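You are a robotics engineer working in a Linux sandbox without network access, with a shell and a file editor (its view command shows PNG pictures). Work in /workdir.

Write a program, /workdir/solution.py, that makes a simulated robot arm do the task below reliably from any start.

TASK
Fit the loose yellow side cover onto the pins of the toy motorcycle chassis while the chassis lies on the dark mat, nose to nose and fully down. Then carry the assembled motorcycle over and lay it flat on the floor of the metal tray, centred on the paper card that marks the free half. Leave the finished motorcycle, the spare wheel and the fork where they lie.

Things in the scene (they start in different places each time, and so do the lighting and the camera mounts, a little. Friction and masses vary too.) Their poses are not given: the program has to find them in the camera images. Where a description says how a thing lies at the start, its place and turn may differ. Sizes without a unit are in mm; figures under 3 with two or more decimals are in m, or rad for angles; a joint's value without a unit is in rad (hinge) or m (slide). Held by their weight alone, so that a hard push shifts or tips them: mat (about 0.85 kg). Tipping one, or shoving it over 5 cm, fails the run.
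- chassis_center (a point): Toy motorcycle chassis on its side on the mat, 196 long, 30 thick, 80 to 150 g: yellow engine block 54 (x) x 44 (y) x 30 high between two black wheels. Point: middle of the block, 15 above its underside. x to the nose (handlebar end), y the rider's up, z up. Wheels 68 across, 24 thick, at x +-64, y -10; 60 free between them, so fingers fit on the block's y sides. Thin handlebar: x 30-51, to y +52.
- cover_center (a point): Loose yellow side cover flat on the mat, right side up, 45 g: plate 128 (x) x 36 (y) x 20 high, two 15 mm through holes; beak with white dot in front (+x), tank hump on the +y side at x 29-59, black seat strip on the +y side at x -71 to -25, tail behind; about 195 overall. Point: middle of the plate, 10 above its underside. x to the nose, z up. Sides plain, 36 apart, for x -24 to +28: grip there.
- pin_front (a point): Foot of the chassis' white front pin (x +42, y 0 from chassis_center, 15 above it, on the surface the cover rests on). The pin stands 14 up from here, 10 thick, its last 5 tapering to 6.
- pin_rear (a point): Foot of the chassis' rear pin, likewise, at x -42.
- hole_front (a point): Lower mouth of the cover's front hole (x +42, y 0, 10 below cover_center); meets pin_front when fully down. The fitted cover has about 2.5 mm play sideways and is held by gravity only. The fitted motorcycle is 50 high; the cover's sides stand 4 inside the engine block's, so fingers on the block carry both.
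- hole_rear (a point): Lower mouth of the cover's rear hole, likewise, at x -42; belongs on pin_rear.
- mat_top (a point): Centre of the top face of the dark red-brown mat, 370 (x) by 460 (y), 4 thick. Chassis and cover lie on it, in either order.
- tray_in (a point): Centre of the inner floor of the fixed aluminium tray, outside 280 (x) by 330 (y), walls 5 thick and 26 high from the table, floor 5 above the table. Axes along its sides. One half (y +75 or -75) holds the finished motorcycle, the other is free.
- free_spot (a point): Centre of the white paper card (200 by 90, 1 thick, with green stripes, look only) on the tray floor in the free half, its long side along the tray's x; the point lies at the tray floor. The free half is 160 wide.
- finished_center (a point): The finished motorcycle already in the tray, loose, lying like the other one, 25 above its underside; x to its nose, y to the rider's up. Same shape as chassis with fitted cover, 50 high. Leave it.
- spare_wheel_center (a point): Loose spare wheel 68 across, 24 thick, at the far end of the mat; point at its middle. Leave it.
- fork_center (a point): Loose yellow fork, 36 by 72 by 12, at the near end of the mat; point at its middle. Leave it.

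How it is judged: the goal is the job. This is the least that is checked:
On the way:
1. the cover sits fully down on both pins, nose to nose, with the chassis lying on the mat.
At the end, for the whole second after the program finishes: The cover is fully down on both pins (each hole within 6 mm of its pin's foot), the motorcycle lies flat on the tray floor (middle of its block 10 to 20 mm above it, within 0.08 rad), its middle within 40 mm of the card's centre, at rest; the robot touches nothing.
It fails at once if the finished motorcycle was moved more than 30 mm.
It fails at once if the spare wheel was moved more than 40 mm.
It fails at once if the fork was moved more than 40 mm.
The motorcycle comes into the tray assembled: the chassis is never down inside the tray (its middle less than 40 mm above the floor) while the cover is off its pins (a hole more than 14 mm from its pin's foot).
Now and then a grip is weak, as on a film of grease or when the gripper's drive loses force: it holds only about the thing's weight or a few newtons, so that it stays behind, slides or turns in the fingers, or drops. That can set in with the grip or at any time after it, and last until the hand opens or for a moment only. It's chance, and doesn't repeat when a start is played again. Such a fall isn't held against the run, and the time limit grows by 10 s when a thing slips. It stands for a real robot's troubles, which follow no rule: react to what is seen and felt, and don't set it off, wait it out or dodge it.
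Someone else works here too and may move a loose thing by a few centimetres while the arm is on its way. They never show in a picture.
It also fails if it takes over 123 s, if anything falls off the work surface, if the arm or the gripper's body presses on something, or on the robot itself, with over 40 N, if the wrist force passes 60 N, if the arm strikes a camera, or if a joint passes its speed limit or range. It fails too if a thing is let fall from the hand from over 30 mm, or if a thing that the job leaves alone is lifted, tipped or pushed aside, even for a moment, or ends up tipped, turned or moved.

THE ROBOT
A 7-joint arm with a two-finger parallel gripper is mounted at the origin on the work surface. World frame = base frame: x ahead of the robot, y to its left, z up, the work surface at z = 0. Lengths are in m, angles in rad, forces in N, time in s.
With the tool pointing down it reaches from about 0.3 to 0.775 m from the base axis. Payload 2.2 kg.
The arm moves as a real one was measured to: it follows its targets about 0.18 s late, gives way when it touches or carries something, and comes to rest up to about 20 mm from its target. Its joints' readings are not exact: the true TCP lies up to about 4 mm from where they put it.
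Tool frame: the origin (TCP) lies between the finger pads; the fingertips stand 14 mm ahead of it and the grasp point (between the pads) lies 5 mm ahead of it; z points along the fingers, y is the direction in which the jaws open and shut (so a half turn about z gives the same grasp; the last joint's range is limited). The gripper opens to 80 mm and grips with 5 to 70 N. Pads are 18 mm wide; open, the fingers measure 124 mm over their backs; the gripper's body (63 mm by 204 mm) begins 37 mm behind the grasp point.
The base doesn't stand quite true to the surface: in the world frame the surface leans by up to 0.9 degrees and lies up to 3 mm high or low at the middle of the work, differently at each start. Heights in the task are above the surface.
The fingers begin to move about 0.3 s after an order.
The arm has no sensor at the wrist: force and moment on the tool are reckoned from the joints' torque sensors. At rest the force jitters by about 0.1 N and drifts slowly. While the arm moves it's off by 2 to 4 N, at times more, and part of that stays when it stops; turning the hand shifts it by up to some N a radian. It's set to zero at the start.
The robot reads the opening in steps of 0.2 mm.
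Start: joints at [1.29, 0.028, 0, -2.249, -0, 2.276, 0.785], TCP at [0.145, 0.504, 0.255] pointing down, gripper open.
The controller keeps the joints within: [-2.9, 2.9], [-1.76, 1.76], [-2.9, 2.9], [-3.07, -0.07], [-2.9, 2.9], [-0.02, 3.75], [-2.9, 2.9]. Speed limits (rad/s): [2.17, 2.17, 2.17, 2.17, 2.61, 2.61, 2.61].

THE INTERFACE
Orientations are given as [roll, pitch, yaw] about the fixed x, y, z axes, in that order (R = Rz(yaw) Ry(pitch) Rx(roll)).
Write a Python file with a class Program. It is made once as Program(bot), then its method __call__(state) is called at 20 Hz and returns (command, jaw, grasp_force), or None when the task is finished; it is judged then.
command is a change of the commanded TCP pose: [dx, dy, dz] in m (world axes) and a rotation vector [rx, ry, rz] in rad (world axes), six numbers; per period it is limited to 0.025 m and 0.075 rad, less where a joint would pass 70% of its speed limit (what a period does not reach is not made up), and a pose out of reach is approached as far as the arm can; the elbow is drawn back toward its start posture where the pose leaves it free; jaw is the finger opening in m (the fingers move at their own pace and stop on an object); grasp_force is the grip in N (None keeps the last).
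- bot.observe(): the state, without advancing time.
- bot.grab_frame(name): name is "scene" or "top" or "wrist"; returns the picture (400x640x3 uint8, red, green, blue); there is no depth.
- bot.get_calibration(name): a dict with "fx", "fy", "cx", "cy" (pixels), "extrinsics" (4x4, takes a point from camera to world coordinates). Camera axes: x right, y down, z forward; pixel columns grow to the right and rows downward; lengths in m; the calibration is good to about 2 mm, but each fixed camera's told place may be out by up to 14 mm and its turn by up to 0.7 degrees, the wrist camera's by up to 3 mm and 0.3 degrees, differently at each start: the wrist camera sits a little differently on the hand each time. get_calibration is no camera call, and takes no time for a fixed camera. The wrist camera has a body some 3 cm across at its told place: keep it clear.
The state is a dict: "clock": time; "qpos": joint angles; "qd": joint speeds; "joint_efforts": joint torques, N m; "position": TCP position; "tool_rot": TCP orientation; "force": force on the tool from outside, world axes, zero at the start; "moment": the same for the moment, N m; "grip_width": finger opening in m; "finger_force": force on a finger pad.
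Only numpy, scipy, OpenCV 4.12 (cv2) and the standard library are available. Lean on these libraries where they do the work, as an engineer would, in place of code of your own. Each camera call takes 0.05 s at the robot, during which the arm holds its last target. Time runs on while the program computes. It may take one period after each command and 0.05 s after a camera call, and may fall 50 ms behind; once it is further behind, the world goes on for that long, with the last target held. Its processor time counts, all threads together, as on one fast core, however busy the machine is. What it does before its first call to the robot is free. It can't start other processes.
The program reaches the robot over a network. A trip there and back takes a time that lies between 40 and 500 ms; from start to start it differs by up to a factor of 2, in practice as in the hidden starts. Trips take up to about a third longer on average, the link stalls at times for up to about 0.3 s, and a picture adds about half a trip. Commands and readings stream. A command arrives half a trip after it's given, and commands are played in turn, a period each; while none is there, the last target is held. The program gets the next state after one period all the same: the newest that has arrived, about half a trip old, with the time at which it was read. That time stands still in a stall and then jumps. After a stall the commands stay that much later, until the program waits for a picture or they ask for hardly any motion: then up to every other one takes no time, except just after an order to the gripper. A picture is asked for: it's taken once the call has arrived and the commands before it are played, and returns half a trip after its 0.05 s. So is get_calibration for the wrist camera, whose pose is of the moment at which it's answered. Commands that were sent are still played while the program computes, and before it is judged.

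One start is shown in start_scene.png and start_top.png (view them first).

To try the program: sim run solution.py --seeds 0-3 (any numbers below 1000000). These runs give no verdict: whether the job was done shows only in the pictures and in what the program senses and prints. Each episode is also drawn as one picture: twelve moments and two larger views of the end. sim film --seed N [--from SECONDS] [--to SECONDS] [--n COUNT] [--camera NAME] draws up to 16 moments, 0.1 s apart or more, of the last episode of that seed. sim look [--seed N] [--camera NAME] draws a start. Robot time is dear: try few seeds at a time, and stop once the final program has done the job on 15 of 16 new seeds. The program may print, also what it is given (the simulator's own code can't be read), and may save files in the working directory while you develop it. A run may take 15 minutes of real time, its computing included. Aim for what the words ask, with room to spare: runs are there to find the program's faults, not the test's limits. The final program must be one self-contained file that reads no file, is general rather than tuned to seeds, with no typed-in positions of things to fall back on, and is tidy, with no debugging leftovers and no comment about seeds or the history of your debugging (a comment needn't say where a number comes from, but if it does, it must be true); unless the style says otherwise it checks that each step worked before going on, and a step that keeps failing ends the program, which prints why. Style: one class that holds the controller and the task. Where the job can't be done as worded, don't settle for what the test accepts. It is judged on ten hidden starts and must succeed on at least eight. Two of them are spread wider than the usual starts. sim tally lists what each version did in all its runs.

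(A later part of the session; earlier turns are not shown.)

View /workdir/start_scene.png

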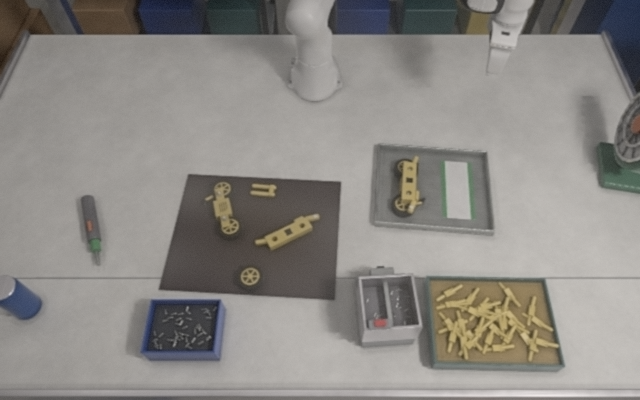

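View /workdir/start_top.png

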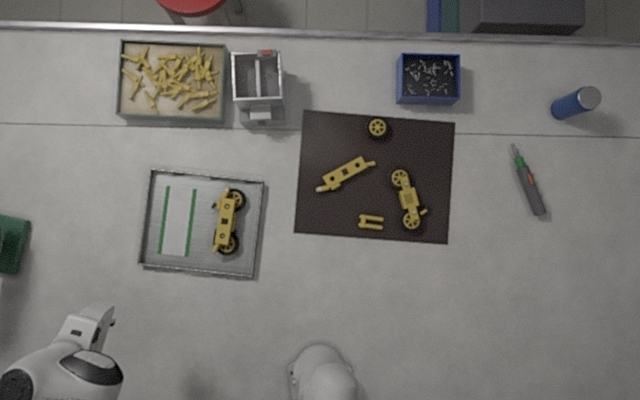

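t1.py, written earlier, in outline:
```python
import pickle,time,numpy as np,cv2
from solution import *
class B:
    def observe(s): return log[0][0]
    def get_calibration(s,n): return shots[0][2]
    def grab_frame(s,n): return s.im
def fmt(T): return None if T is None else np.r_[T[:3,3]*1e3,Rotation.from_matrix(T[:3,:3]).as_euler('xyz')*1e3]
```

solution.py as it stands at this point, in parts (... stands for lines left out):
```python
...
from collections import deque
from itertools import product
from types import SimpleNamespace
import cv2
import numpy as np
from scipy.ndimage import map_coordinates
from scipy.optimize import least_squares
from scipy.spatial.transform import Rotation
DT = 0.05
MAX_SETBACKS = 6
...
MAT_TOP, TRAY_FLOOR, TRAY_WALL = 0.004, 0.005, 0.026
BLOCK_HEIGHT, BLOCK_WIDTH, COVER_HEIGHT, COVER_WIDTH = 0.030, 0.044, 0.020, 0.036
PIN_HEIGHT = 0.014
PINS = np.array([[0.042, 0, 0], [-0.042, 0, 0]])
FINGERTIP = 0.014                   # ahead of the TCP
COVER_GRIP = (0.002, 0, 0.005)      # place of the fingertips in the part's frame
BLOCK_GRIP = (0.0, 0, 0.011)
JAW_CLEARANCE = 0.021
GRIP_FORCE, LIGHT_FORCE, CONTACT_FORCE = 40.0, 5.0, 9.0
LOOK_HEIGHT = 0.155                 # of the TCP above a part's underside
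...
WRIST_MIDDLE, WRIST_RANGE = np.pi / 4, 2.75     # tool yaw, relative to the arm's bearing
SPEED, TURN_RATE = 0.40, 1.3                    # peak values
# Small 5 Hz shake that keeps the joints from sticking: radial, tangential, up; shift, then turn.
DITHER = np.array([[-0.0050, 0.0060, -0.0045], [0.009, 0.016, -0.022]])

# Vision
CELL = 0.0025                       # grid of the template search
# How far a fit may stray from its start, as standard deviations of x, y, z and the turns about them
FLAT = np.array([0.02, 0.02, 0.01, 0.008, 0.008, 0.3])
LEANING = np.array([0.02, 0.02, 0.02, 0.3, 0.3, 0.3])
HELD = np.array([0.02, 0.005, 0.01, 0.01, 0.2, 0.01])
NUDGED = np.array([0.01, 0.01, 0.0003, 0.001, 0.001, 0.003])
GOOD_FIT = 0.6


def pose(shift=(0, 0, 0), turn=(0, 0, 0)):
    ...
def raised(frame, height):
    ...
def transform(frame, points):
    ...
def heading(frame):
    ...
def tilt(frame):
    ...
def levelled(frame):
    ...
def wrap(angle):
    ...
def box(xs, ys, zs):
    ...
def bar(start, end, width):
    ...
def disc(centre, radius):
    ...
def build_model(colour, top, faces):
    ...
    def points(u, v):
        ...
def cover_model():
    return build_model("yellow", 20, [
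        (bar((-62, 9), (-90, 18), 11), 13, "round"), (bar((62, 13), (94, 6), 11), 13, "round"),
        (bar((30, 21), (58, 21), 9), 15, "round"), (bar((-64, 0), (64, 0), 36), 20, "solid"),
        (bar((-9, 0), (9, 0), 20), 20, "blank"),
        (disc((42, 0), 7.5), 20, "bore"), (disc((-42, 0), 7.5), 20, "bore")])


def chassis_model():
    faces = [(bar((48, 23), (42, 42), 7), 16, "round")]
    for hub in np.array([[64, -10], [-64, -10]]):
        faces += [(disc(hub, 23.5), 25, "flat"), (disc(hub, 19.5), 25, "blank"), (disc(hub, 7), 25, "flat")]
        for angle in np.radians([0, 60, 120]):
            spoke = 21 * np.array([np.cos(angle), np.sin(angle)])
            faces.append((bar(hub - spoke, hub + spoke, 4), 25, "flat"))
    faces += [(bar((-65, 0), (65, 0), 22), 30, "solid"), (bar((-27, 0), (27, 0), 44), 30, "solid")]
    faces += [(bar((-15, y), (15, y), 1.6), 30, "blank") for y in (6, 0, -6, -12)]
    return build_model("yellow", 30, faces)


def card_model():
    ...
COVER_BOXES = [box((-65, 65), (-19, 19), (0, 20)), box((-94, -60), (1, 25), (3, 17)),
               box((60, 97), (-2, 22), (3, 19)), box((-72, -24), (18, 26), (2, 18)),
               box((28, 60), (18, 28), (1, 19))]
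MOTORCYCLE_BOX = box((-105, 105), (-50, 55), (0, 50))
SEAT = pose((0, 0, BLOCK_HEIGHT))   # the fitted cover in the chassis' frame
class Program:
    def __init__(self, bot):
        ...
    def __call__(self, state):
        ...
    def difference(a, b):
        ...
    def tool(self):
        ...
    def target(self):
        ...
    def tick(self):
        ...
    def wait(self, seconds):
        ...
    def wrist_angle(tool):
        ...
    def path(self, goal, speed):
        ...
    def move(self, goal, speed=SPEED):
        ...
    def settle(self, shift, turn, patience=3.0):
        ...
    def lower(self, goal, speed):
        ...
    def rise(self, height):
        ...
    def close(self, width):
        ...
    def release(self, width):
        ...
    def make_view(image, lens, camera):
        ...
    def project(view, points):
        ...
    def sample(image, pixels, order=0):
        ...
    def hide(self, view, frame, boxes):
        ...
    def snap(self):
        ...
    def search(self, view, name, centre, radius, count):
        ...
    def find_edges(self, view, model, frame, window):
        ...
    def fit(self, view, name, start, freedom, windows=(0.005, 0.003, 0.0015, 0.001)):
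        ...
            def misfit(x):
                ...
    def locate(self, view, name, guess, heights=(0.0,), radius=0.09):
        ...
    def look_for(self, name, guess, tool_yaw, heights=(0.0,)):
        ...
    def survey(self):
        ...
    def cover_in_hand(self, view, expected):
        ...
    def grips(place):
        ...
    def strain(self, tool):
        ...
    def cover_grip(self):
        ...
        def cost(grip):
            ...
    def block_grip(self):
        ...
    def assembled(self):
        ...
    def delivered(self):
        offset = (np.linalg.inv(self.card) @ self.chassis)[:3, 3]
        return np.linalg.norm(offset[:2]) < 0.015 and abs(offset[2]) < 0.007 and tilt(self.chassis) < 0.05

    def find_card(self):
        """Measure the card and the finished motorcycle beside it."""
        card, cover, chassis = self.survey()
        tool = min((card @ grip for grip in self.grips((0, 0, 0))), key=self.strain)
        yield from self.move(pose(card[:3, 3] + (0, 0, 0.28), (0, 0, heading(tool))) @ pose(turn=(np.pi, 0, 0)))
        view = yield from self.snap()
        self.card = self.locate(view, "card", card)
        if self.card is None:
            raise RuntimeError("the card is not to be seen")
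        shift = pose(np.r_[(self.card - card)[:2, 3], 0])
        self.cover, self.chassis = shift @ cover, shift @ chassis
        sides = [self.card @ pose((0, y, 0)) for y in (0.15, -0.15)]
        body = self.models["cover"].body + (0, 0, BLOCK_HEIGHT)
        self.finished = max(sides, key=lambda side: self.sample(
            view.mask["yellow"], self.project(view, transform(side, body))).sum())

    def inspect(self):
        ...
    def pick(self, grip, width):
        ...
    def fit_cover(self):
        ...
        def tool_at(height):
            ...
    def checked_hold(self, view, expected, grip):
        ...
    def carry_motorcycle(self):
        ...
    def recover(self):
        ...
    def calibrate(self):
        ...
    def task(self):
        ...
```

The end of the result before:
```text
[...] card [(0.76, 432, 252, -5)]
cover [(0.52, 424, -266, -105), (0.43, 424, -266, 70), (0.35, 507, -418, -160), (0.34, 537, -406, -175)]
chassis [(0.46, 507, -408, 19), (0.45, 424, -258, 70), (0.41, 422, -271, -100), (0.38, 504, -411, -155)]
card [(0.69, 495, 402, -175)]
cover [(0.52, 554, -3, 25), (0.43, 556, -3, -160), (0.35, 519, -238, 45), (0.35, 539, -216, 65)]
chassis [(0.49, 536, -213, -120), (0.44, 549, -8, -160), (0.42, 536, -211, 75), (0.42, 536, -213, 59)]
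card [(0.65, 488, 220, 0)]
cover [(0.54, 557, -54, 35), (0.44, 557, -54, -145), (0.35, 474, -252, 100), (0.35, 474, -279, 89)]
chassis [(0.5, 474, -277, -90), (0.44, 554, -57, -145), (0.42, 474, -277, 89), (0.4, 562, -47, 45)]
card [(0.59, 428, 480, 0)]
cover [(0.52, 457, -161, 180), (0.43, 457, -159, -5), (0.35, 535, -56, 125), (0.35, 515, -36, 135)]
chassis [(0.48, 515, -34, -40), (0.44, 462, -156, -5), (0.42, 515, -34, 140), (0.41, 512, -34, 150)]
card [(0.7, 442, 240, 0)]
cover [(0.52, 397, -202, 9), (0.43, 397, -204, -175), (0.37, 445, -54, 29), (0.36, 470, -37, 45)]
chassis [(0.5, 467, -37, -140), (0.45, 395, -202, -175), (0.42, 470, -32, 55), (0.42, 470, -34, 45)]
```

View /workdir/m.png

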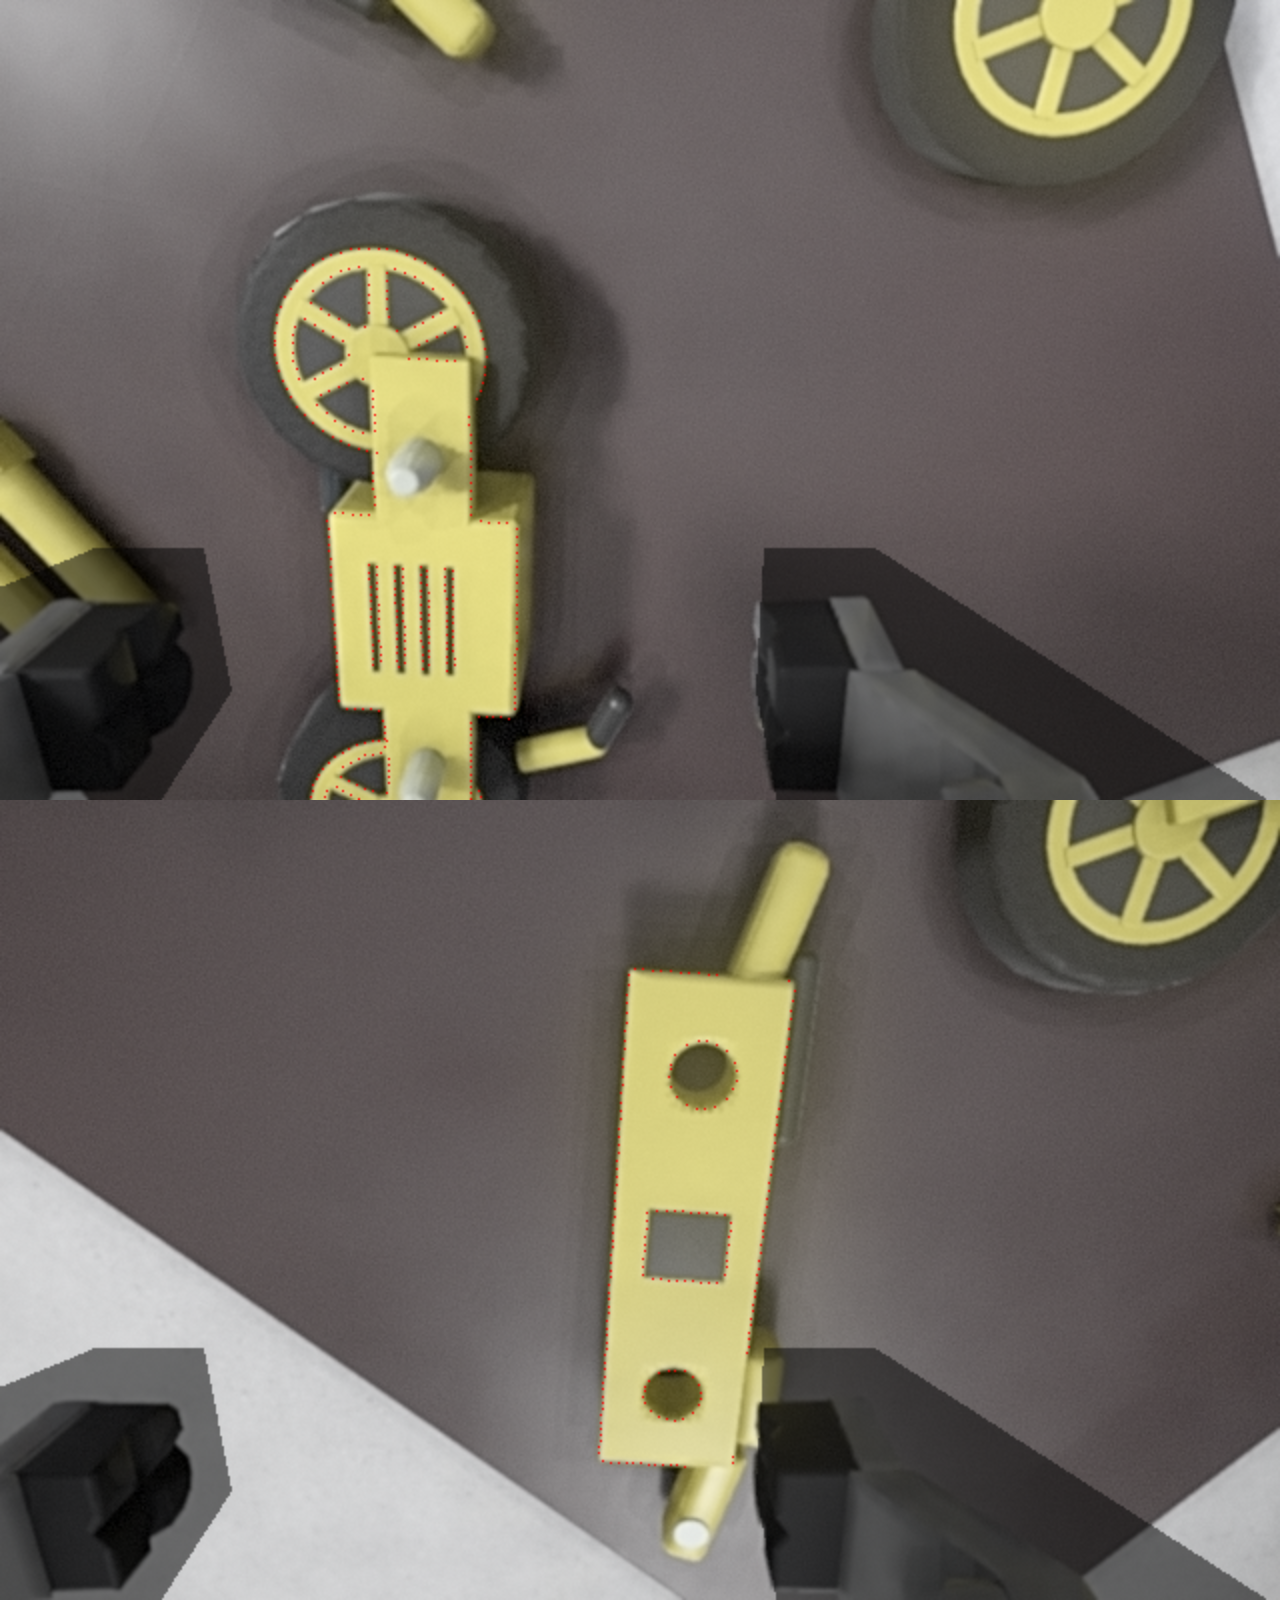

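```bash
cd /workdir; cat > t3.py <<'E'
from t1 import *
b.im=shots[0][1];card,cover,ch=P.survey()
obs=[]
for name,g,ks in [('chassis',ch,[5,6,7,8,9,10]),('cover',cover,[5,6,10,11,12]),('card',card,[14])]:
    for k in ks:
        n,im,c,o=shots[k-1];v=P.make_view(im,c,np.array(c['extrinsics']));P.state=o;gap=40
        P.hide(v,P.tool(),[np.vstack([box((-12, 12), (side * (gap - 1), side * (gap + 14)), (16,)),box((-16, 16), (side * (gap - 1), side * (gap + 34)), (-35,))]) for side in (1, -1)])
        T=P.locate(v,name,g);T,q=P.fit(v,name,T,LEANING);m=P.models[name];s=P.find_edges(v,m,T,.001);u=s.found&(s.weight>.5)&(abs(s.offset)<2)
        print(name,k,fmt(T),round(q,2),np.std(s.offset[u]).round(2),np.mean(s.offset[u]).round(2))
        obs.append((name,k,v,T,m.edges[u],m.normals[u],s.pixels[u],s.outward[u]))
names='k1 f bias rimz rimout rimin spoke finy finw finx armw arml patchx patchy hole'.split()
def adj(name,E,N,x):
    p=dict(zip(names,x));E=E*1000;D=np.zeros(len(E));E=E.copy()
    if name=='chassis':
        w=E[:,2]<27;r=np.hypot(abs(E[:,0])-64,E[:,1]+10)
        D[w&(r>22)]=p['rimout'];D[w&(r<22)&(r>19.1)]=p['rimin'];D[w&(r<=19.1)]=p['spoke'];E[w,2]+=p['rimz']
        f=~w&(abs(E[:,0])<17)&(abs(E[:,1])<15);D[f]=p['finw'];E[f,1]+=p['finy']
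        D[~w&(abs(E[:,0])>28)&(abs(E[:,0])<64)]=p['armw'];D[~w&(abs(E[:,0])>64.5)]=p['arml']
    if name=='cover':
        f=(abs(E[:,0])<11)&(abs(E[:,1])<12);D[f&(abs(N[:,0])>.5)]=p['patchx'];D[f&(abs(N[:,0])<.5)]=p['patchy']
        D[np.hypot(abs(E[:,0])-42,E[:,1])<9]=p['hole']
    return (E+D[:,None]*N)/1000
def res(x):
    out=[x[:len(names)]*.3]
    for i,(name,k,v,T,E,N,px,ow) in enumerate(obs):
        d=x[len(names)+6*i:][:6];L=transform(v.from_world@T@pose(d[:3],d[3:]),adj(name,E,N,x));n=L[:,:2]/L[:,2:]
        n=n*(1+x[0]*(n**2).sum(1,keepdims=True))*(1+x[1]);p=n*v.lens['fx']+(v.lens['cx'],v.lens['cy'])
        out.append(((p-px)*ow).sum(1)+x[2])
    return np.concatenate(out)
r=least_squares(res,np.zeros(len(names)+6*len(obs)),loss='soft_l1',f_scale=.3,x_scale='jac')
print({n:round(v,3) for n,v in zip(names,r.x.tolist())},np.std(res(0*r.x)),np.std(r.fun))
for i,(name,k,v,T,*_) in enumerate(obs):
    d=r.x[len(names)+6*i:][:6];print(name,k,fmt(T@pose(d[:3],d[3:])),v.eye*1e3)
E
OMP_NUM_THREADS=1 python3 t3.py
```

```text
0.23240447044372559 {'cover': 209, 'chassis': 494, 'card': 418}
chassis 5 [  478.1  -320.8     5.9    -1.1   -33.4 -2021.9] 0.69 0.51 0.35
chassis 6 [  481.3  -316.4     4.2   -10.3   -29.2 -2015.1] 0.88 0.67 -0.09
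chassis 7 [  482.4  -314.4     3.8     2.8   -23.  -2014.1] 0.86 0.67 -0.12
chassis 8 [  481.6  -318.      4.     10.2   -35.5 -2011.5] 0.91 0.55 0.07
chassis 9 [  481.7  -317.1     3.8     6.6   -30.9 -2012.3] 0.87 0.6 0.04
chassis 10 [  476.4  -317.7     4.8   -13.    -35.1 -2016.5] 0.9 0.6 -0.1
cover 5 [ 499.9 -128.2   11.2  -12.7   52.1 2281.4] 0.92 0.35 0.21
cover 6 [ 502.2 -125.7    6.7   13.1   26.6 2280.3] 0.86 0.36 0.19
cover 10 [ 495.6 -121.5    4.6   71.2  -13.6 2284.7] 0.9 0.36 0.25
cover 11 [ 499.6 -119.4    6.1   34.1   17.3 2292.3] 0.85 0.34 0.17
cover 12 [ 500.  -117.7    4.9   -1.4   13.8 2293.4] 0.9 0.32 0.15
card 14 [  535.    436.9     6.5    30.7     7.5 -3068. ] 0.88 0.23 -0.22
{'k1': -0.0, 'f': 0.044, 'bias': -0.123, 'rimz': 0.291, 'rimout': -0.001, 'rimin': 0.632, 'spoke': 0.345, 'finy': -0.267, 'finw': -0.197, 'finx': 0.0, 'armw': 0.291, 'arml': 0.063, 'patchx': 0.329, 'patchy': 0.447, 'hole': 0.311} 0.5427589611157269 0.3465291557923806
chassis 5 [  474.2  -320.6    -7.6     9.9   -19.5 -2024.4] [ 560.9 -218.2  376.9]
chassis 6 [  477.9  -316.4    -6.4    -8.4   -30.4 -2014.8] [ 594.1 -308.3  272.2]
chassis 7 [  480.1  -314.4    -3.6     3.6   -24.3 -2013.9] [ 594.1 -308.2  191.6]
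chassis 8 [  481.2  -319.6    -3.2     6.1   -19.2 -2012.9] [ 572.5 -233.4  192.2]
chassis 9 [  481.5  -318.5    -1.9     5.7   -23.2 -2009.8] [ 570.1 -232.2  155.5]
chassis 10 [  474.5  -315.5    -4.5   -15.1   -15.1 -2018.2] [ 602.2 -120.3  273. ]
cover 5 [ 496.5 -129.2   -0.4  -32.4   70.1 2283.4] [ 560.9 -218.2  376.9]
cover 6 [ 498.9 -125.1   -4.5   -4.2   29.  2284.4] [ 594.1 -308.3  272.2]
cover 10 [ 492.  -121.7   -6.6   77.7  -13.1 2284.8] [ 602.2 -120.3  273. ]
cover 11 [ 498.2 -118.2   -0.7   38.3   26.3 2292.6] [ 560.3 -160.8  198.2]
cover 12 [ 498.7 -116.8    0.1   16.7    5.9 2294.2] [ 556.2 -159.9  145.4]
card 14 [ 1552.5   511.9    15.3    31.9    20.1 -3068.3] [592.  276.8 276.3]
```

```bash
cd /workdir; python3 - <<'E'
s=open('solution.py').read()
def R(a,b):
    global s
    assert a in s,a
    s=s.replace(a,b)
R("disc(hub, 19.5)","disc(hub, 18.9)");R("hub + spoke, 4)","hub + spoke, 4.6)");R("(15, y), 1.6)","(15, y), 1.8)");R("(65, 0), 22)","(65, 0), 22.4)")
R("bar((-9, 0), (9, 0), 20)","bar((-8.8, 0), (8.8, 0), 19.4)");R(", 0), 7.5)",", 0), 7.3)")
R("0.01, 0.008, 0.008, 0.3]","0.01, 0.012, 0.015, 0.3]")
R("box((-12, 12), (side * (gap - 1), side * (gap + 14)), (16,))","box((-11, 11), (side * (gap - 1), side * (gap + 14)), (15,))")
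R('''        offset = (np.linalg.inv(self.card) @ self.chassis)[:3, 3]
        return np.linalg.norm(offset[:2]) < 0.015 and abs(offset[2]) < 0.007 and tilt(self.chassis) < 0.05''','''        offset = np.linalg.inv(self.card) @ self.chassis
        return np.linalg.norm(offset[:2, 3]) < 0.02 and abs(offset[2, 3]) < 0.007 and tilt(offset) < 0.06''')
R('''        yield from self.move(pose(card[:3, 3] + (0, 0, 0.28), (0, 0, heading(tool))) @ pose(turn=(np.pi, 0, 0)))
''','''        yield from self.move(tool @ pose((0.035, 0, -0.18)))
''')
open('solution.py','w').write(s)
E
cat > devtail.py <<'E'

import pickle, time
np.set_printoptions(precision=1,suppress=True,linewidth=200)
def fmt(T): return None if T is None else np.r_[T[:3,3]*1e3,Rotation.from_matrix(T[:3,:3]).as_euler('xyz')*1e3].round(1)
Base=Program
class Program(Base):
    def __init__(s,bot):
        super().__init__(bot); s.pics=[]; s.log=[]; s.depth=0
    def say(s,*a): print('%.1f'%s.state['clock'],*a)
    def __call__(s,st):
        r=super().__call__(st); s.log.append((dict(st),s.reference.copy(),s.jaw,s.force))
        if r is None or st['clock']>120 and not getattr(s,'dumped',0):
            s.dumped=1
            tag='%d_%d'%(abs(s.lens['fx']*1000)%1000,abs(s.lens['cx']*100)%100); print('tag',tag,'delay %.2f'%s.delay)
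            pickle.dump((s.pics,s.log),open(f'd/run_{tag}.pkl','wb'))
        return r
    def make_view(s,im,lens,cam):
        v=Base.make_view(im,lens,cam); v.rec=dict(im=im,lens=lens,cam=cam,st=dict(s.state),fits=[]); s.pics.append(v.rec); v.k=len(s.pics)-1; return v
    def fit(s,v,name,start,*a):
        T,q=super().fit(v,name,start,*a); v.rec['fits'].append((name,T,q,start,v.clear.copy() if len(v.rec['fits'])<1 or not s.depth else None)); s.best=max(getattr(s,'best',0),q)
        if not s.depth: s.say(' pic',v.k,'fit',name,fmt(T),'q %.2f'%q)
        return T,q
    def locate(s,v,name,*a,**k):
        s.depth+=1;s.best=0;t=time.process_time();T=super().locate(v,name,*a,**k);s.depth-=1;s.say(' pic',v.k,'locate',name,fmt(T),'q %.2f cpu %.2f'%(s.best,time.process_time()-t));return T
    def cover_in_hand(s,v,e):
        s.depth+=1;s.best=0
        try: T=super().cover_in_hand(v,e)
        finally: s.depth-=1
        s.say(' pic',v.k,'held',fmt(T@pose(turn=(np.pi,0,0))),'q %.2f'%s.best);return T
    def settle(s,*a):
        t=s.state['clock'];yield from super().settle(*a);s.say('settle %.1fs'%(s.state['clock']-t),np.mean(s.errors,0)*1e3,'bias',s.bias*1e3)
    def lower(s,*a):
        f=np.mean(s.lifts);r=yield from super().lower(*a);s.say('lower short %.1f dF %.1f'%(r*1e3,np.mean(s.lifts)-f),np.mean(s.errors,0)*1e3);return r
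    def close(s,w):
        yield from super().close(w);s.say('closed',s.state['grip_width'],s.state['finger_force'])
    def assembled(s):
        r=super().assembled();h=(transform(np.linalg.inv(s.chassis@SEAT)@s.cover,PINS)-PINS).ravel()*1e3
        if abs(h).max()<60: s.say('assembled',r,h)
        return r
    def delivered(s):
        r=super().delivered();s.say('delivered',r,fmt(np.linalg.inv(s.card)@s.chassis));return r
E
cat > go.sh <<'E'
cd /workdir; cat solution.py devtail.py > dev.py; sim run dev.py --seeds $1
E
sh go.sh 1
```

```text
seed 1: ran (128.32 s, 3.98 s of it while the program computed)
  peaks (forces smoothed over 0.04 s; joint_speed as a share of its limit): {'wrist_N': 9.99, 'joint_speed': 0.47}
  printed:
    3.4  pic 1 locate card [544.  442.3   4.6  -6.1  -2.9  75. ] q 0.98 cpu 0.17
    6.5  pic 2 locate cover [ 499.9 -120.2    5.3   -0.5   13.  2289.1] q 0.90 cpu 0.14
    9.0 settle 1.6s [ 1.2 -0.8  2.1  5.4  2.4 -3.8] bias [ 2.9 -1.4  2.3  9.1  1.1 -5.2]
    9.8  pic 3 fit cover [ 500.4 -117.4    4.1   -0.     7.6 2289. ] q 0.88
    11.3 lower short 3.8 dF -1.2 [ 3.2 -1.2 -3.7 -0.4 -1.7 -0.5]
    12.3 closed 0.035639 39.99034881591797
    16.4  pic 4 held [   3.6   -2.4   21.3   -4.7   26.9 3137.8] q 0.87
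    16.4  pic 4 locate chassis [  482.1  -318.6     2.2   -14.4   -23.3 -2009.5] q 0.91 cpu 0.16
    19.6 settle 2.1s [-0.6 -0.1  0.4 -6.7 -0.3 -0.8] bias [ 3.5 -4.3  1.9 -6.3  3.4  5.4]
    20.4  pic 5 held [   3.6   -2.2   21.2   -1.9   27.6 3135.6] q 0.82
    20.4  pic 5 fit chassis [  482.1  -318.6     2.2   -14.4   -23.3 -2009.5] q 0.00
    20.4  pic 5 locate chassis None q 0.00 cpu 0.10
    Setback at 20 s: the chassis has been moved.
    25.6 lower short 2.6 dF -0.6 [  2.7   1.4  -3.1  -0.9 -11.8   0.1]
    28.5  pic 6 locate cover [ 492.7 -119.4    5.1   -3.5    4.9 -857. ] q 0.89 cpu 0.28
    30.3 settle 0.9s [ 0.5  1.6  0.4  0.9 -9.2  1. ] bias [ 3.7 -4.   2.  -6.2  1.3  5.7]
    31.2  pic 7 fit cover [ 493.6 -117.     4.5   -9.    -1.2 -851.5] q 0.87
    32.7 lower short 3.4 dF 1.4 [ 2.8  1.1 -3.1 -2.5 -9.5 -6.5]
    33.6 closed 0.035639 40.0000137090683
    36.4  pic 8 held [   2.2   -2.2   21.2   -6.    19.8 3138.4] q 0.80
    36.4  pic 8 locate chassis [  482.8  -317.9     2.    -18.9   -22.9 -2014.4] q 0.91 cpu 0.17
    39.3 settle 1.6s [-0.5  0.1  0.3  2.1 -1.3 -5.3] bias [ 3.9 -4.5  1.7 -3.9  1.6 -4.6]
    40.2  pic 9 held [   2.2   -2.1   21.1   -3.9   21.1 3136.3] q 0.82
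    40.2  pic 9 fit chassis [  482.8  -317.9     2.    -18.9   -22.9 -2014.4] q 0.00
    40.2  pic 9 locate chassis None q 0.00 cpu 0.10
    Setback at 40 s: the chassis has been moved.
    45.4 lower short 3.0 dF 1.6 [ 2.4  1.7 -2.9 -3.3 -9.7  9. ]
    48.3  pic 10 locate cover [ 489.8 -123.3    5.2   -5.2    5.2 -866.8] q 0.90 cpu 0.31
    50.1 settle 0.9s [ 0.6  1.7  0.6 -1.6 -8.  11.4] bias [ 4.  -4.3  1.8 -4.1  0.3 -2.8]
    51.0  pic 11 fit cover [ 490.9 -120.7    4.4   -9.7    2.6 -862.7] q 0.88
    52.5 lower short 2.4 dF -2.3 [ 2.7  1.3 -2.7 -4.2 -8.7  2.4]
    53.4 closed 0.035639 40.00011205673218
    56.2  pic 12 held [   2.5   -2.2   20.8   -6.8   25.1 3137.9] q 0.81
    56.2  pic 12 locate chassis [  482.8  -317.8     1.8   -19.5   -19.5 -2013.1] q 0.91 cpu 0.16
    58.3 settle 1.1s [-0.  -0.3 -0.3  1.   2.  -3.5] bias [ 4.1 -4.6  1.7 -3.9  1.2 -4.5]
    59.2  pic 13 held [   2.5   -2.2   20.9   -7.7   27.2 3135.9] q 0.81
    59.2  pic 13 fit chassis [  482.8  -317.8     1.8   -19.5   -19.5 -2013.1] q 0.00
    59.2  pic 13 locate chassis None q 0.00 cpu 0.09
    Setback at 59 s: the chassis has been moved.
    64.3 lower short 13.8 dF 6.1 [ -0.4   3.4 -13.9   1.6  -0.1   8.7]
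    67.5  pic 14 locate cover [  474.1  -141.8     6.7    -1.9     7.1 -1090. ] q 0.89 cpu 0.28
    70.8 settle 2.3s [-1.7  0.2  0.7  0.3 -1.   3.2] bias [ 1.7 -1.8  2.9 -4.8 -5.7 -2.2]
    71.6  pic 15 fit cover [  474.9  -140.      4.7    -8.9     3.2 -1085.5] q 0.87
    73.2 lower short 3.6 dF 2.6 [ 4.8 -1.3 -4.  -3.  -1.8  0.2]
    74.1 closed 0.035639 39.72592280407753
    76.7  pic 16 held [  -0.8   -2.1   21.5   -4.8   15.  3115.8] q 0.77
    76.7  pic 16 locate chassis [  482.6  -318.1     2.    -20.2   -18.3 -2009.6] q 0.92 cpu 0.16
    80.1 settle 2.3s [ 0.3 -0.4 -0.3  1.8  0.9  1.9] bias [ 4.2 -4.9  1.2 -1.5  3.1 -4.8]
    81.0  pic 17 held [  -0.9   -2.1   21.6   -4.4   22.8 3110.1] q 0.84
    81.0  pic 17 fit chassis [  482.6  -318.1     2.    -20.2   -18.3 -2009.6] q 0.00
    81.0  pic 17 locate chassis None q 0.00 cpu 0.10
    Setback at 81 s: the chassis has been moved.
    85.8 lower short 11.9 dF 8.2 [ 0.5  2.4 -3.9 -4.1 -4.1  7.5]
    88.8  pic 18 locate cover [  473.6  -149.3    14.2     1.7   -23.9 -1120.2] q 0.85 cpu 0.34
    92.1 settle 2.4s [-1.7  0.7  1.1 -0.1 -1.4  0.9] bias [ 1.9 -1.7  2.4 -9.  -4.5 -1. ]
    93.0  pic 19 fit cover [  475.5  -147.4    13.2    10.2   -71.4 -1112.9] q 0.83
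    94.5 lower short 1.9 dF 3.2 [ 0.5 -0.3 -2.2 -2.6 -3.3 -4.2]
    95.4 closed 0.035865999999999995 39.43889973432306
    97.9  pic 20 held [   0.9   -2.7   19.2   -2.    80.1 3107.6] q 0.80
    97.9  pic 20 locate chassis [  482.6  -318.7     2.2   -18.5   -22.2 -2027.2] q 0.87 cpu 0.16
    101.3 settle 2.3s [ 0.1 -0.4 -0.   1.7  1.9  1.4] bias [ 4.1 -4.8  1.4  1.6  2.3 -2.3]
    102.2  pic 21 held [   0.8   -2.4   19.2    3.7   86.3 3102. ] q 0.82
    102.2  pic 21 fit chassis [  482.6  -318.7     2.2   -18.5   -22.2 -2027.2] q 0.00
    102.2  pic 21 locate chassis None q 0.00 cpu 0.10
    Setback at 102 s: the chassis has been moved.
    107.2 lower short 2.8 dF 2.4 [  2.4   1.1  -2.5 -10.2  -9.9   5.6]
    110.1  pic 22 locate cover [  472.   -146.2     5.8    -5.1     5.7 -1079.8] q 0.90 cpu 0.26
    112.0 settle 0.9s [-0.1  1.9  0.7 -7.  -7.8  9.1] bias [ 4.3 -4.4  1.5  0.2  0.5 -0.2]
    112.8  pic 23 fit cover [  473.3  -143.7     4.7   -12.9     0.7 -1074.9] q 0.88
    114.3 lower short 2.3 dF 3.1 [ 2.3  1.1 -2.7 -9.7 -7.3 -1.3]
    115.3 closed 0.035865999999999995 39.54037408257136
    117.8  pic 24 held [   1.9   -2.5   20.7   -6.7   17.9 3107.6] q 0.78
    117.8  pic 24 locate chassis [  481.8  -319.7     2.    -18.1   -22.  -2022.7] q 0.89 cpu 0.16
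    tag 441_52 delay 0.49
    120.1 settle 1.1s [-0.5  0.2  0.6 -2.7  1.8 -3.4] bias [ 4.2 -4.7  1.8 -1.1  1.1 -1.2]
    121.1  pic 25 held [   1.8   -2.4   20.7   -8.7   27.  3100.8] q 0.83
    121.1  pic 25 fit chassis [  481.8  -319.7     2.    -18.1   -22.  -2022.7] q 0.00
    121.1  pic 25 locate chassis None q 0.00 cpu 0.11
    Setback at 121 s: the chassis has been moved.
    126.1 lower short 10.6 dF 5.8 [ -0.1   2.6 -10.7  -3.7  -1.2   4.4]
    Giving up: the work keeps failing.
    tag 441_52 delay 0.49
seed 1 drawn, picture: /workdir/pics/film_4_1.png
1 run
```

```bash
cd /workdir; cat > show.py <<'E'
import sys,pickle,numpy as np,cv2
from solution import *
M={"cover": cover_model(), "chassis": chassis_model(), "card": card_model()}
out=[]
for a in sys.argv[1:]:
  tag,ks=a.split(':');pics,log=pickle.load(open(f'd/run_{tag}.pkl','rb'))
  for k in ks.split(','):
    r=pics[int(k)];im=r['im'].copy();v=Program.make_view(im,r['lens'],r['cam'])
    cl=[f[4] for f in r['fits'] if f[4] is not None]
    if cl: e=cv2.Canny(cl[-1]*255,10,20);im[e>0]=(0,255,255)
    for n,c in zip(M,[(255,0,0),(0,0,255),(255,0,255)]):
        f=[f for f in r['fits'] if f[0]==n]
        if f:
            for p in Program.project(v,transform(max(f,key=lambda f:f[2])[1],M[n].edges)): cv2.circle(im,tuple(np.round(p).astype(int)),0,c,-1)
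    cv2.putText(im,f'{tag}:{k}',(5,15),0,.5,(255,255,255));out.append(im[:,:,::-1])
if len(out)%2: out.append(out[0]*0)
cv2.imwrite('m.png',np.vstack([np.hstack(out[i:i+2]) for i in range(0,len(out),2)]))
E
python3 show.py 441_52:1,3,4,5,14,18
```

View /workdir/m.png

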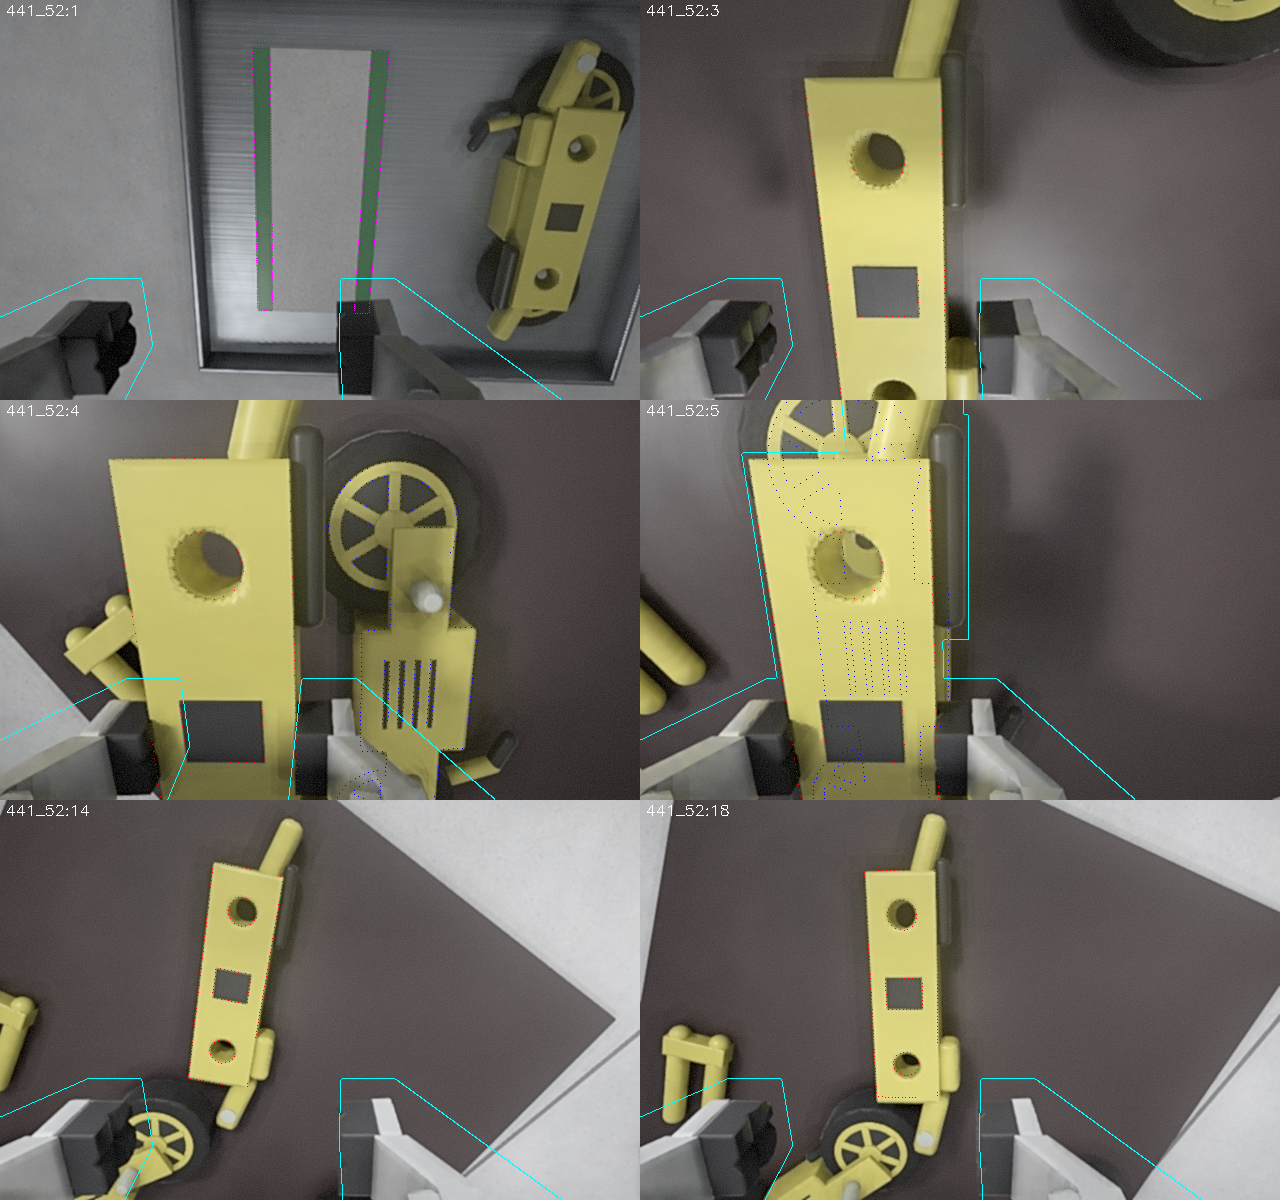

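```bash
cd /workdir; cat > lg.py <<'E'
import sys,pickle,numpy as np
from scipy.spatial.transform import Rotation as R
np.set_printoptions(precision=1,suppress=True,linewidth=200)
pics,log=pickle.load(open(f'd/run_{sys.argv[1]}.pkl','rb'));a,b=map(float,sys.argv[2:4]);n=int(sys.argv[4]) if len(sys.argv)>4 else 2
for i,(st,ref,jaw,f) in enumerate(log):
    if a<st['clock']<b and i%n==0: print('%.2f'%st['clock'],ref[:3]*1e3,st['position']*1e3,(R.from_euler('xyz',st['tool_rot'])*R.from_euler('xyz',ref[3:]).inv()).as_rotvec()*1e3,'F',st['force'],'w %.1f %.1f'%(st['grip_width']*1e3,st['finger_force']),st['qpos'][[1,3,5]]*1e3)
E
python3 lg.py 441_52 7 12.5; echo;python3 lg.py 441_52 16.4 20.5
```

```text
7.06 [ 499.  -118.2   82.7] [ 501.8 -115.5  155.1] [ 4.8 14.2 36.5] F [-8.8  4.8  1. ] w 57.0 0.0 [  198.9 -2340.3  2519.1]
7.15 [ 498.5 -118.2   64. ] [ 501.1 -115.6  151.5] [ 4.5 10.8 47.8] F [-9.1  5.1  2.5] w 57.0 0.0 [  203.4 -2347.   2536.1]
7.26 [ 498.2 -118.2   52.8] [ 499.4 -116.5  138.9] [-0.5  6.3 51.4] F [-9.2  4.6  2.5] w 57.0 0.0 [  226.4 -2358.9  2577.8]
7.37 [ 498.2 -118.2   51.3] [ 497.4 -116.7  118. ] [-4.6  3.9 40.1] F [-8.6  3.8  3.4] w 57.0 0.0 [  271.5 -2367.5  2633.8]
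7.47 [ 498.2 -118.2   51.3] [ 495.9 -116.4   95.1] [-8.4  4.1 27.3] F [-9.7  4.8  0.8] w 57.0 0.0 [  325.4 -2368.8  2688.7]
7.56 [ 498.2 -118.2   51.3] [ 493.4 -115.9   74.4] [-12.3   6.3  18.4] F [-8.6  4.9  1.3] w 57.0 0.0 [  374.4 -2368.8  2736. ]
7.65 [ 498.2 -118.2   51.3] [ 490.2 -115.6   57.9] [-15.8  10.5  14.4] F [-7.1  4.3  0.2] w 57.0 0.0 [  413.1 -2368.6  2771.4]
7.76 [ 498.2 -118.2   51.3] [ 488.7 -116.    48.1] [-17.8  12.8  13.1] F [-7.   5.6  1.3] w 57.0 0.0 [  437.1 -2366.2  2791.8]
7.86 [ 498.2 -118.2   51.3] [ 490.  -116.9   47.5] [-16.7   8.4   9. ] F [-6.8  4.5  2.5] w 57.0 0.0 [  440.5 -2363.1  2796.6]
7.96 [ 498.2 -118.2   51.3] [ 491.2 -116.1   47.7] [-14.1   5.7   7.9] F [-7.4  4.7  1.4] w 57.0 0.0 [  440.5 -2361.4  2797.6]
8.05 [ 498.2 -118.2   51.3] [ 493.2 -117.1   48.8] [-13.9   1.2   5.6] F [-6.7  3.7  1.9] w 57.0 0.0 [  440.5 -2357.4  2798.4]
8.14 [ 498.2 -118.2   51.3] [ 493.5 -115.8   48.5] [-11.1   0.9   5.1] F [-6.8  5.3  1.4] w 57.0 0.0 [  440.6 -2357.   2798.5]
8.26 [ 498.2 -118.2   51.3] [ 494.4 -116.9   49. ] [-11.5  -1.    4.9] F [-7.5  4.4  1.4] w 57.0 0.0 [  440.7 -2354.7  2798.8]
8.36 [ 498.2 -118.2   51.3] [ 494.8 -116.1   48.8] [-10.3  -1.1   6.5] F [-7.6  4.1  1.4] w 57.0 0.0 [  440.9 -2354.1  2799. ]
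8.45 [ 498.2 -118.2   51.3] [ 495.1 -117.2   49. ] [-10.7  -1.9   6.4] F [-7.7  4.2  1.2] w 57.0 0.0 [  441.  -2352.9  2799.1]
8.56 [ 498.2 -118.2   51.3] [ 495.4 -116.3   48.8] [-8.8 -1.6  6.5] F [-8.1  5.2  1.7] w 57.0 0.0 [  441.2 -2352.1  2798.6]
8.67 [ 498.2 -118.2   51.3] [ 495.8 -117.2   48.9] [-8.1 -2.   4.4] F [-8.2  4.3  1.7] w 57.0 0.0 [  441.4 -2350.4  2797.8]
8.75 [ 498.2 -118.2   51.3] [ 496.1 -116.6   48.9] [-6.5 -1.9  4.9] F [-8.4  5.5  1.3] w 57.0 0.0 [  441.4 -2349.8  2797.2]
8.87 [ 498.2 -118.2   51.3] [ 496.6 -117.7   49.1] [-6.1 -2.4  3.2] F [-8.8  4.9  2. ] w 57.0 0.0 [  441.5 -2347.8  2796.3]
8.96 [ 498.2 -118.2   51.3] [ 497.  -117.1   49.1] [-4.9 -2.2  4.3] F [-9.4  5.7  1.1] w 57.0 0.0 [  441.5 -2346.9  2795.4]
9.06 [ 498.2 -118.2   51.3] [ 497.4 -118.1   49.4] [-4.7 -2.8  2.7] F [-8.5  4.9  1.2] w 57.0 0.0 [  441.6 -2345.1  2794.6]
9.16 [ 498.2 -118.2   51.3] [ 497.7 -117.4   49.4] [-3.1 -2.1  3.1] F [-8.5  4.4  1.3] w 57.0 0.0 [  441.6 -2344.3  2793.2]
9.26 [ 498.2 -118.2   51.3] [ 498.1 -118.4   49.7] [-3.  -2.5  1.6] F [-8.6  4.6  1.4] w 57.0 0.0 [  441.6 -2342.6  2792.3]
9.36 [ 498.2 -118.2   51.3] [ 498.3 -117.6   49.6] [-1.6 -1.6  2.1] F [-8.8  5.6  1.2] w 57.0 0.0 [  441.6 -2341.9  2790.8]
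9.46 [ 498.2 -118.2   51.3] [ 498.6 -118.5   49.8] [-1.6 -1.9  0.8] F [-8.6  4.7  0.7] w 57.0 0.0 [  441.6 -2340.5  2790. ]
9.88 [ 498.2 -118.2   50.2] [ 499.1 -118.    49.9] [ 1.2 -2.3  1.3] F [-8.6  5.5  1.5] w 57.0 0.0 [  441.4 -2338.9  2788.7]
9.99 [ 498.3 -117.9   47.3] [ 499.1 -118.1   49.9] [ 1.1 -2.7  1. ] F [-8.6  5.3  1.6] w 57.0 0.0 [  441.4 -2338.9  2788.7]
10.09 [ 498.4 -117.6   43.2] [ 499.1 -118.1   49.9] [ 0.6 -3.3  1. ] F [-8.5  5.4  1.6] w 57.0 0.0 [  441.4 -2338.9  2788.7]
10.20 [ 498.5 -117.1   38.4] [ 499.2 -117.4   49.9] [ 0.9 -4.   0.9] F [-8.   4.8  1.6] w 57.0 0.0 [  441.4 -2338.9  2788.7]
10.28 [ 498.7 -116.7   33.5] [ 499.4 -117.4   49.9] [-0.9 -4.8  4.5] F [-8.2  5.3  1.3] w 57.0 0.0 [  441.4 -2338.8  2789.1]
10.39 [ 498.8 -116.3   29. ] [ 499.  -118.    49.3] [-1.3 -4.6  2.1] F [-7.9  4.4  2.1] w 57.0 0.0 [  442.6 -2338.7  2789.6]
10.50 [ 498.9 -116.    25.4] [ 498.5 -117.3   47.1] [-1.6 -3.5  3.9] F [-7.1  6.2  2.5] w 57.0 0.0 [  447.2 -2338.7  2792.9]
10.59 [ 498.9 -115.8   23.4] [ 497.5 -116.9   44.7] [-0.2 -0.7  1.1] F [-6.8  4.8  2.8] w 57.0 0.0 [  452.  -2338.7  2794.5]
10.69 [ 499.  -115.8   23.1] [ 496.1 -115.3   39.8] [1.  3.  1.8] F [-7.3  5.3  1.2] w 57.0 0.0 [  462.6 -2338.6  2801.4]
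10.79 [ 499.  -115.8   23.1] [ 495.2 -115.4   35.9] [0.6 4.  0.8] F [-6.2  4.1  2.8] w 57.0 0.0 [  471.9 -2338.3  2809.7]
10.88 [ 499.  -115.8   23.1] [ 493.8 -114.    31.3] [2.1 7.7 1.1] F [-5.9  5.6  1.3] w 57.0 0.0 [  482.1 -2337.7  2815.6]
10.99 [ 499.  -115.8   23.1] [ 494.4 -114.7   28.7] [0.7 5.2 0.4] F [-6.1  5.2  1.6] w 57.0 0.0 [  489.9 -2335.2  2823.8]
11.09 [ 499.  -115.8   23.1] [ 494.1 -113.8   26.5] [1.5 6.4 1. ] F [-6.6  6.4  0. ] w 57.0 0.0 [  495.3 -2334.3  2827. ]
11.19 [ 499.  -115.8   23.1] [ 495.5 -115.    27.2] [-0.   1.9  0.6] F [-7.1  5.1  0.4] w 57.0 0.0 [  495.8 -2332.   2830.1]
11.30 [ 499.  -115.8   23.1] [ 495.6 -114.2   26.4] [0.8 2.1 0.8] F [-7.2  5.  -0.9] w 57.0 0.0 [  497.6 -2331.4  2831. ]
11.40 [ 499.  -115.8   23.1] [ 496.5 -114.9   26.8] [ 0.2  0.  -0.2] F [-6.6  4.4  0.1] w 57.0 0.0 [  497.9 -2329.7  2831.9]
11.49 [ 499.  -115.8   23.1] [ 496.4 -114.1   26.1] [0.9 1.  0.2] F [-6.8  4.5 -0.5] w 57.0 0.0 [  499.4 -2329.5  2832.3]
11.58 [ 499.  -115.8   23.1] [ 497.1 -115.1   26.5] [-0.2 -1.   0.6] F [-6.9  4.4  0. ] w 57.0 0.0 [  499.5 -2328.   2833.1]
11.68 [ 499.  -115.8   23.1] [ 496.7 -114.1   25.5] [ 1.4  0.7 -0.8] F [-6.7  4.5 -0.9] w 57.0 0.0 [  501.4 -2328.   2833. ]
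11.80 [ 499.  -115.8   23.1] [ 497.  -114.8   25.7] [ 1.   0.1 -1.4] F [-7.1  4.3 -1. ] w 57.0 0.0 [  501.5 -2327.2  2833.1]
11.89 [ 499.  -115.8   23.1] [ 496.9 -115.    25.7] [ 1.   0.1 -1.7] F [-6.9  4.2 -0.8] w 55.4 0.0 [  501.5 -2327.2  2833.1]
11.98 [ 499.  -115.8   23.1] [ 496.9 -114.9   25.7] [ 1.2  0.1 -1.7] F [-6.8  4.1 -0.7] w 47.7 0.0 [  501.5 -2327.2  2833.1]
12.09 [ 499.  -115.8   23.1] [ 497.  -114.8   25.7] [ 1.7  0.  -1.7] F [-6.9  3.9 -0.7] w 37.2 0.0 [  501.5 -2327.2  2833. ]
12.19 [ 499.  -115.8   23.1] [ 497.  -114.8   25.7] [ 2.2 -0.1 -2. ] F [-6.8  4.  -0.1] w 35.6 40.0 [  501.5 -2327.2  2833. ]
12.29 [ 499.  -115.8   24.2] [ 497.  -114.8   25.6] [ 2.7 -0.1 -2.3] F [-7.   4.   1.2] w 35.6 40.0 [  501.5 -2327.2  2833.1]
12.38 [ 499.  -115.8   31.9] [ 496.9 -114.8   25.6] [ 2.9 -0.2 -2.1] F [-7.5  4.1  2.2] w 35.6 40.0 [  501.5 -2327.2  2833.1]

16.71 [ 443.1 -285.4   87.6] [ 436.6 -275.9   86.8] [ 11.2 -12.6 -23. ] F [-2.6  1.2 -1. ] w 35.6 40.0 [  355.2 -2339.   2691.3]
16.81 [ 452.4 -293.7   86.7] [ 436.6 -275.9   86.8] [  9.7 -14.  -21.6] F [-2.7  1.  -1. ] w 35.6 40.0 [  355.2 -2339.   2691.3]
16.90 [ 463.2 -303.3   85.5] [ 436.6 -275.9   86.8] [  7.9 -15.6 -20. ] F [-2.7  1.2 -1.1] w 35.6 40.0 [  355.2 -2338.9  2691.3]
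17.01 [ 473.5 -312.5   84.5] [ 437.2 -276.9   87.5] [  5.  -16.5 -18.3] F [-3.6  1.1 -1.3] w 35.6 40.0 [  355.2 -2335.6  2688.4]
17.10 [ 481.2 -319.4   83.7] [ 439.6 -279.6   89.2] [  2.1 -16.6 -17. ] F [-4.   1.6 -1.3] w 35.6 40.0 [  357.5 -2324.1  2679.3]
17.20 [ 484.2 -322.1   83.4] [ 445.5 -285.3   91.3] [ -0.1 -15.6 -16.8] F [-3.8  3.1 -0.5] w 35.6 40.0 [  368.5 -2295.9  2662. ]
17.31 [ 484.2 -322.2   80.2] [ 455.1 -294.5   92.4] [ -0.8 -13.9 -17.4] F [-2.3  1.5 -0.5] w 35.6 40.0 [  392.5 -2248.6  2637.8]
17.40 [ 484.1 -322.2   75.3] [ 464.2 -303.    91.9] [ -0.7 -12.1 -18.2] F [-1.4  1.1 -0.6] w 35.6 40.0 [  419.2 -2202.6  2617.1]
17.51 [ 484.  -322.2   74.4] [ 473.5 -312.    89.7] [ -0.1 -10.1 -18.8] F [-0.7  0.5 -0.4] w 35.6 40.0 [  450.9 -2153.2  2597.4]
17.60 [ 484.  -322.2   74.4] [ 478.6 -316.8   87. ] [  0.4  -8.9 -19. ] F [-0.5  1.3  0.5] w 35.6 40.0 [  471.6 -2125.4  2589.2]
17.70 [ 484.  -322.2   74.4] [ 480.8 -318.8   83.2] [  1.5  -7.3 -18.9] F [-1.1  1.5 -0.1] w 35.6 40.0 [  486.8 -2111.3  2588.5]
17.80 [ 484.  -322.2   74.4] [ 480.9 -318.7   78.9] [  4.2  -2.6 -18.1] F [-1.   2.4  1.1] w 35.6 40.0 [  497.5 -2105.7  2588.5]
17.91 [ 484.  -322.2   74.4] [ 480.7 -317.5   75.5] [  9.3   0.3 -21.1] F [-0.9  1.4  1.1] w 35.6 40.0 [  504.6 -2103.5  2588.5]
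18.00 [ 484.  -322.2   74.4] [ 481.2 -316.8   74.2] [ 11.1   1.3 -16.3] F [-1.4  2.4 -0.1] w 35.6 40.0 [  507.8 -2101.8  2588.5]
18.10 [ 484.  -322.2   74.4] [ 481.9 -318.5   75.2] [ 10.1  -1.6 -15.9] F [-1.6  1.5 -0. ] w 35.6 40.0 [  507.9 -2098.3  2588.4]
18.20 [ 484.  -322.2   74.4] [ 482.3 -318.2   74.9] [ 11.5  -1.7 -14.2] F [-1.   1.4  0.1] w 35.6 40.0 [  508.7 -2097.4  2587.9]
18.31 [ 484.  -322.2   74.4] [ 482.7 -319.4   75.5] [ 11.5  -3.1 -14.7] F [-0.7 -0.7  0.5] w 35.6 40.0 [  509.1 -2094.8  2587.1]
18.40 [ 484.  -322.2   74.4] [ 482.9 -318.8   75. ] [ 12.4  -2.4 -12.4] F [-1.4  0.7  0.5] w 35.6 40.0 [  510.1 -2094.3  2586.7]
18.50 [ 484.  -322.2   74.4] [ 483.1 -319.7   75.3] [ 12.   -3.1 -12.4] F [-1.8 -0.5  0.7] w 35.6 40.0 [  510.3 -2092.4  2586.1]
18.60 [ 484.  -322.2   74.4] [ 483.3 -319.    74.7] [ 13.4  -2.3 -10.8] F [-1.7  0.5  0.1] w 35.6 40.0 [  511.5 -2092.   2585.5]
18.71 [ 484.  -322.2   74.4] [ 483.5 -319.9   75. ] [ 12.8  -2.6 -10.7] F [-0.9 -0.8  0.5] w 35.6 40.0 [  511.9 -2090.2  2585. ]
18.80 [ 484.  -322.2   74.4] [ 483.6 -319.5   74.5] [13.  -1.7 -8.2] F [-0.4  0.1 -0.3] w 35.6 40.0 [  512.9 -2089.8  2584.8]
18.90 [ 484.  -322.2   74.4] [ 483.7 -320.6   74.8] [11.5 -2.  -7.5] F [-0.5 -1.6  0.5] w 35.6 40.0 [  513.2 -2087.9  2584.4]
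18.99 [ 484.  -322.2   74.4] [ 483.9 -319.9   74.2] [12.  -1.  -5.8] F [-0.5 -1.   0.4] w 35.6 40.0 [  514.2 -2087.7  2584.3]
19.09 [ 484.  -322.2   74.4] [ 484.  -321.3   74.7] [ 9.8 -1.3 -4.4] F [-0.7 -2.2  0. ] w 35.6 40.0 [  514.4 -2085.8  2584.1]
19.20 [ 484.  -322.2   74.4] [ 484.2 -320.7   74.1] [10.  -0.3 -2.4] F [-0.7 -1.1  0.3] w 35.6 40.0 [  515.6 -2085.4  2584.1]
19.30 [ 484.  -322.2   74.4] [ 484.2 -321.8   74.4] [ 8.4 -0.5 -1.9] F [-0.2 -1.9 -0. ] w 35.6 40.0 [  515.9 -2083.8  2583.9]
19.39 [ 484.  -322.2   74.4] [ 484.4 -321.2   73.8] [ 8.6  0.4 -0.3] F [ 0.5 -1.  -0.4] w 35.6 40.0 [  516.9 -2083.7  2584.1]
19.48 [ 484.  -322.2   74.4] [ 484.5 -322.5   74.3] [ 6.3 -0.1  0.4] F [-0.2 -2.3 -0.2] w 35.6 40.0 [  517.  -2082.1  2584.4]
19.59 [ 484.  -322.2   74.4] [ 484.7 -321.8   73.6] [6.7 0.8 1.6] F [-0.2 -1.3 -0.3] w 35.6 40.0 [  518.3 -2082.   2584.6]
19.70 [ 484.  -322.2   74.4] [ 484.8 -322.8   73.9] [5.  0.5 1.7] F [-1.1 -1.8  0.1] w 35.6 40.0 [  518.6 -2080.7  2584.9]
19.81 [ 484.  -322.2   74.4] [ 485.1 -322.5   73.5] [4.3 0.7 3.3] F [-0.7 -1.5 -0.7] w 35.6 40.0 [  519.5 -2080.2  2585.6]
19.88 [ 484.  -322.2   74.4] [ 485.  -323.4   73.8] [3.  0.5 2.9] F [-1.1 -2.6 -0.9] w 35.6 40.0 [  519.6 -2079.4  2585.8]
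20.00 [ 484.  -322.2   74.4] [ 485.3 -322.8   73.3] [3.1 0.9 3.9] F [-0.5 -1.4 -0.9] w 35.6 40.0 [  520.6 -2079.2  2586.3]
20.10 [ 484.  -322.2   74.4] [ 485.3 -323.5   73.4] [2.2 0.6 3.1] F [-1.1 -2.1 -1. ] w 35.6 40.0 [  520.8 -2078.4  2586.6]
```

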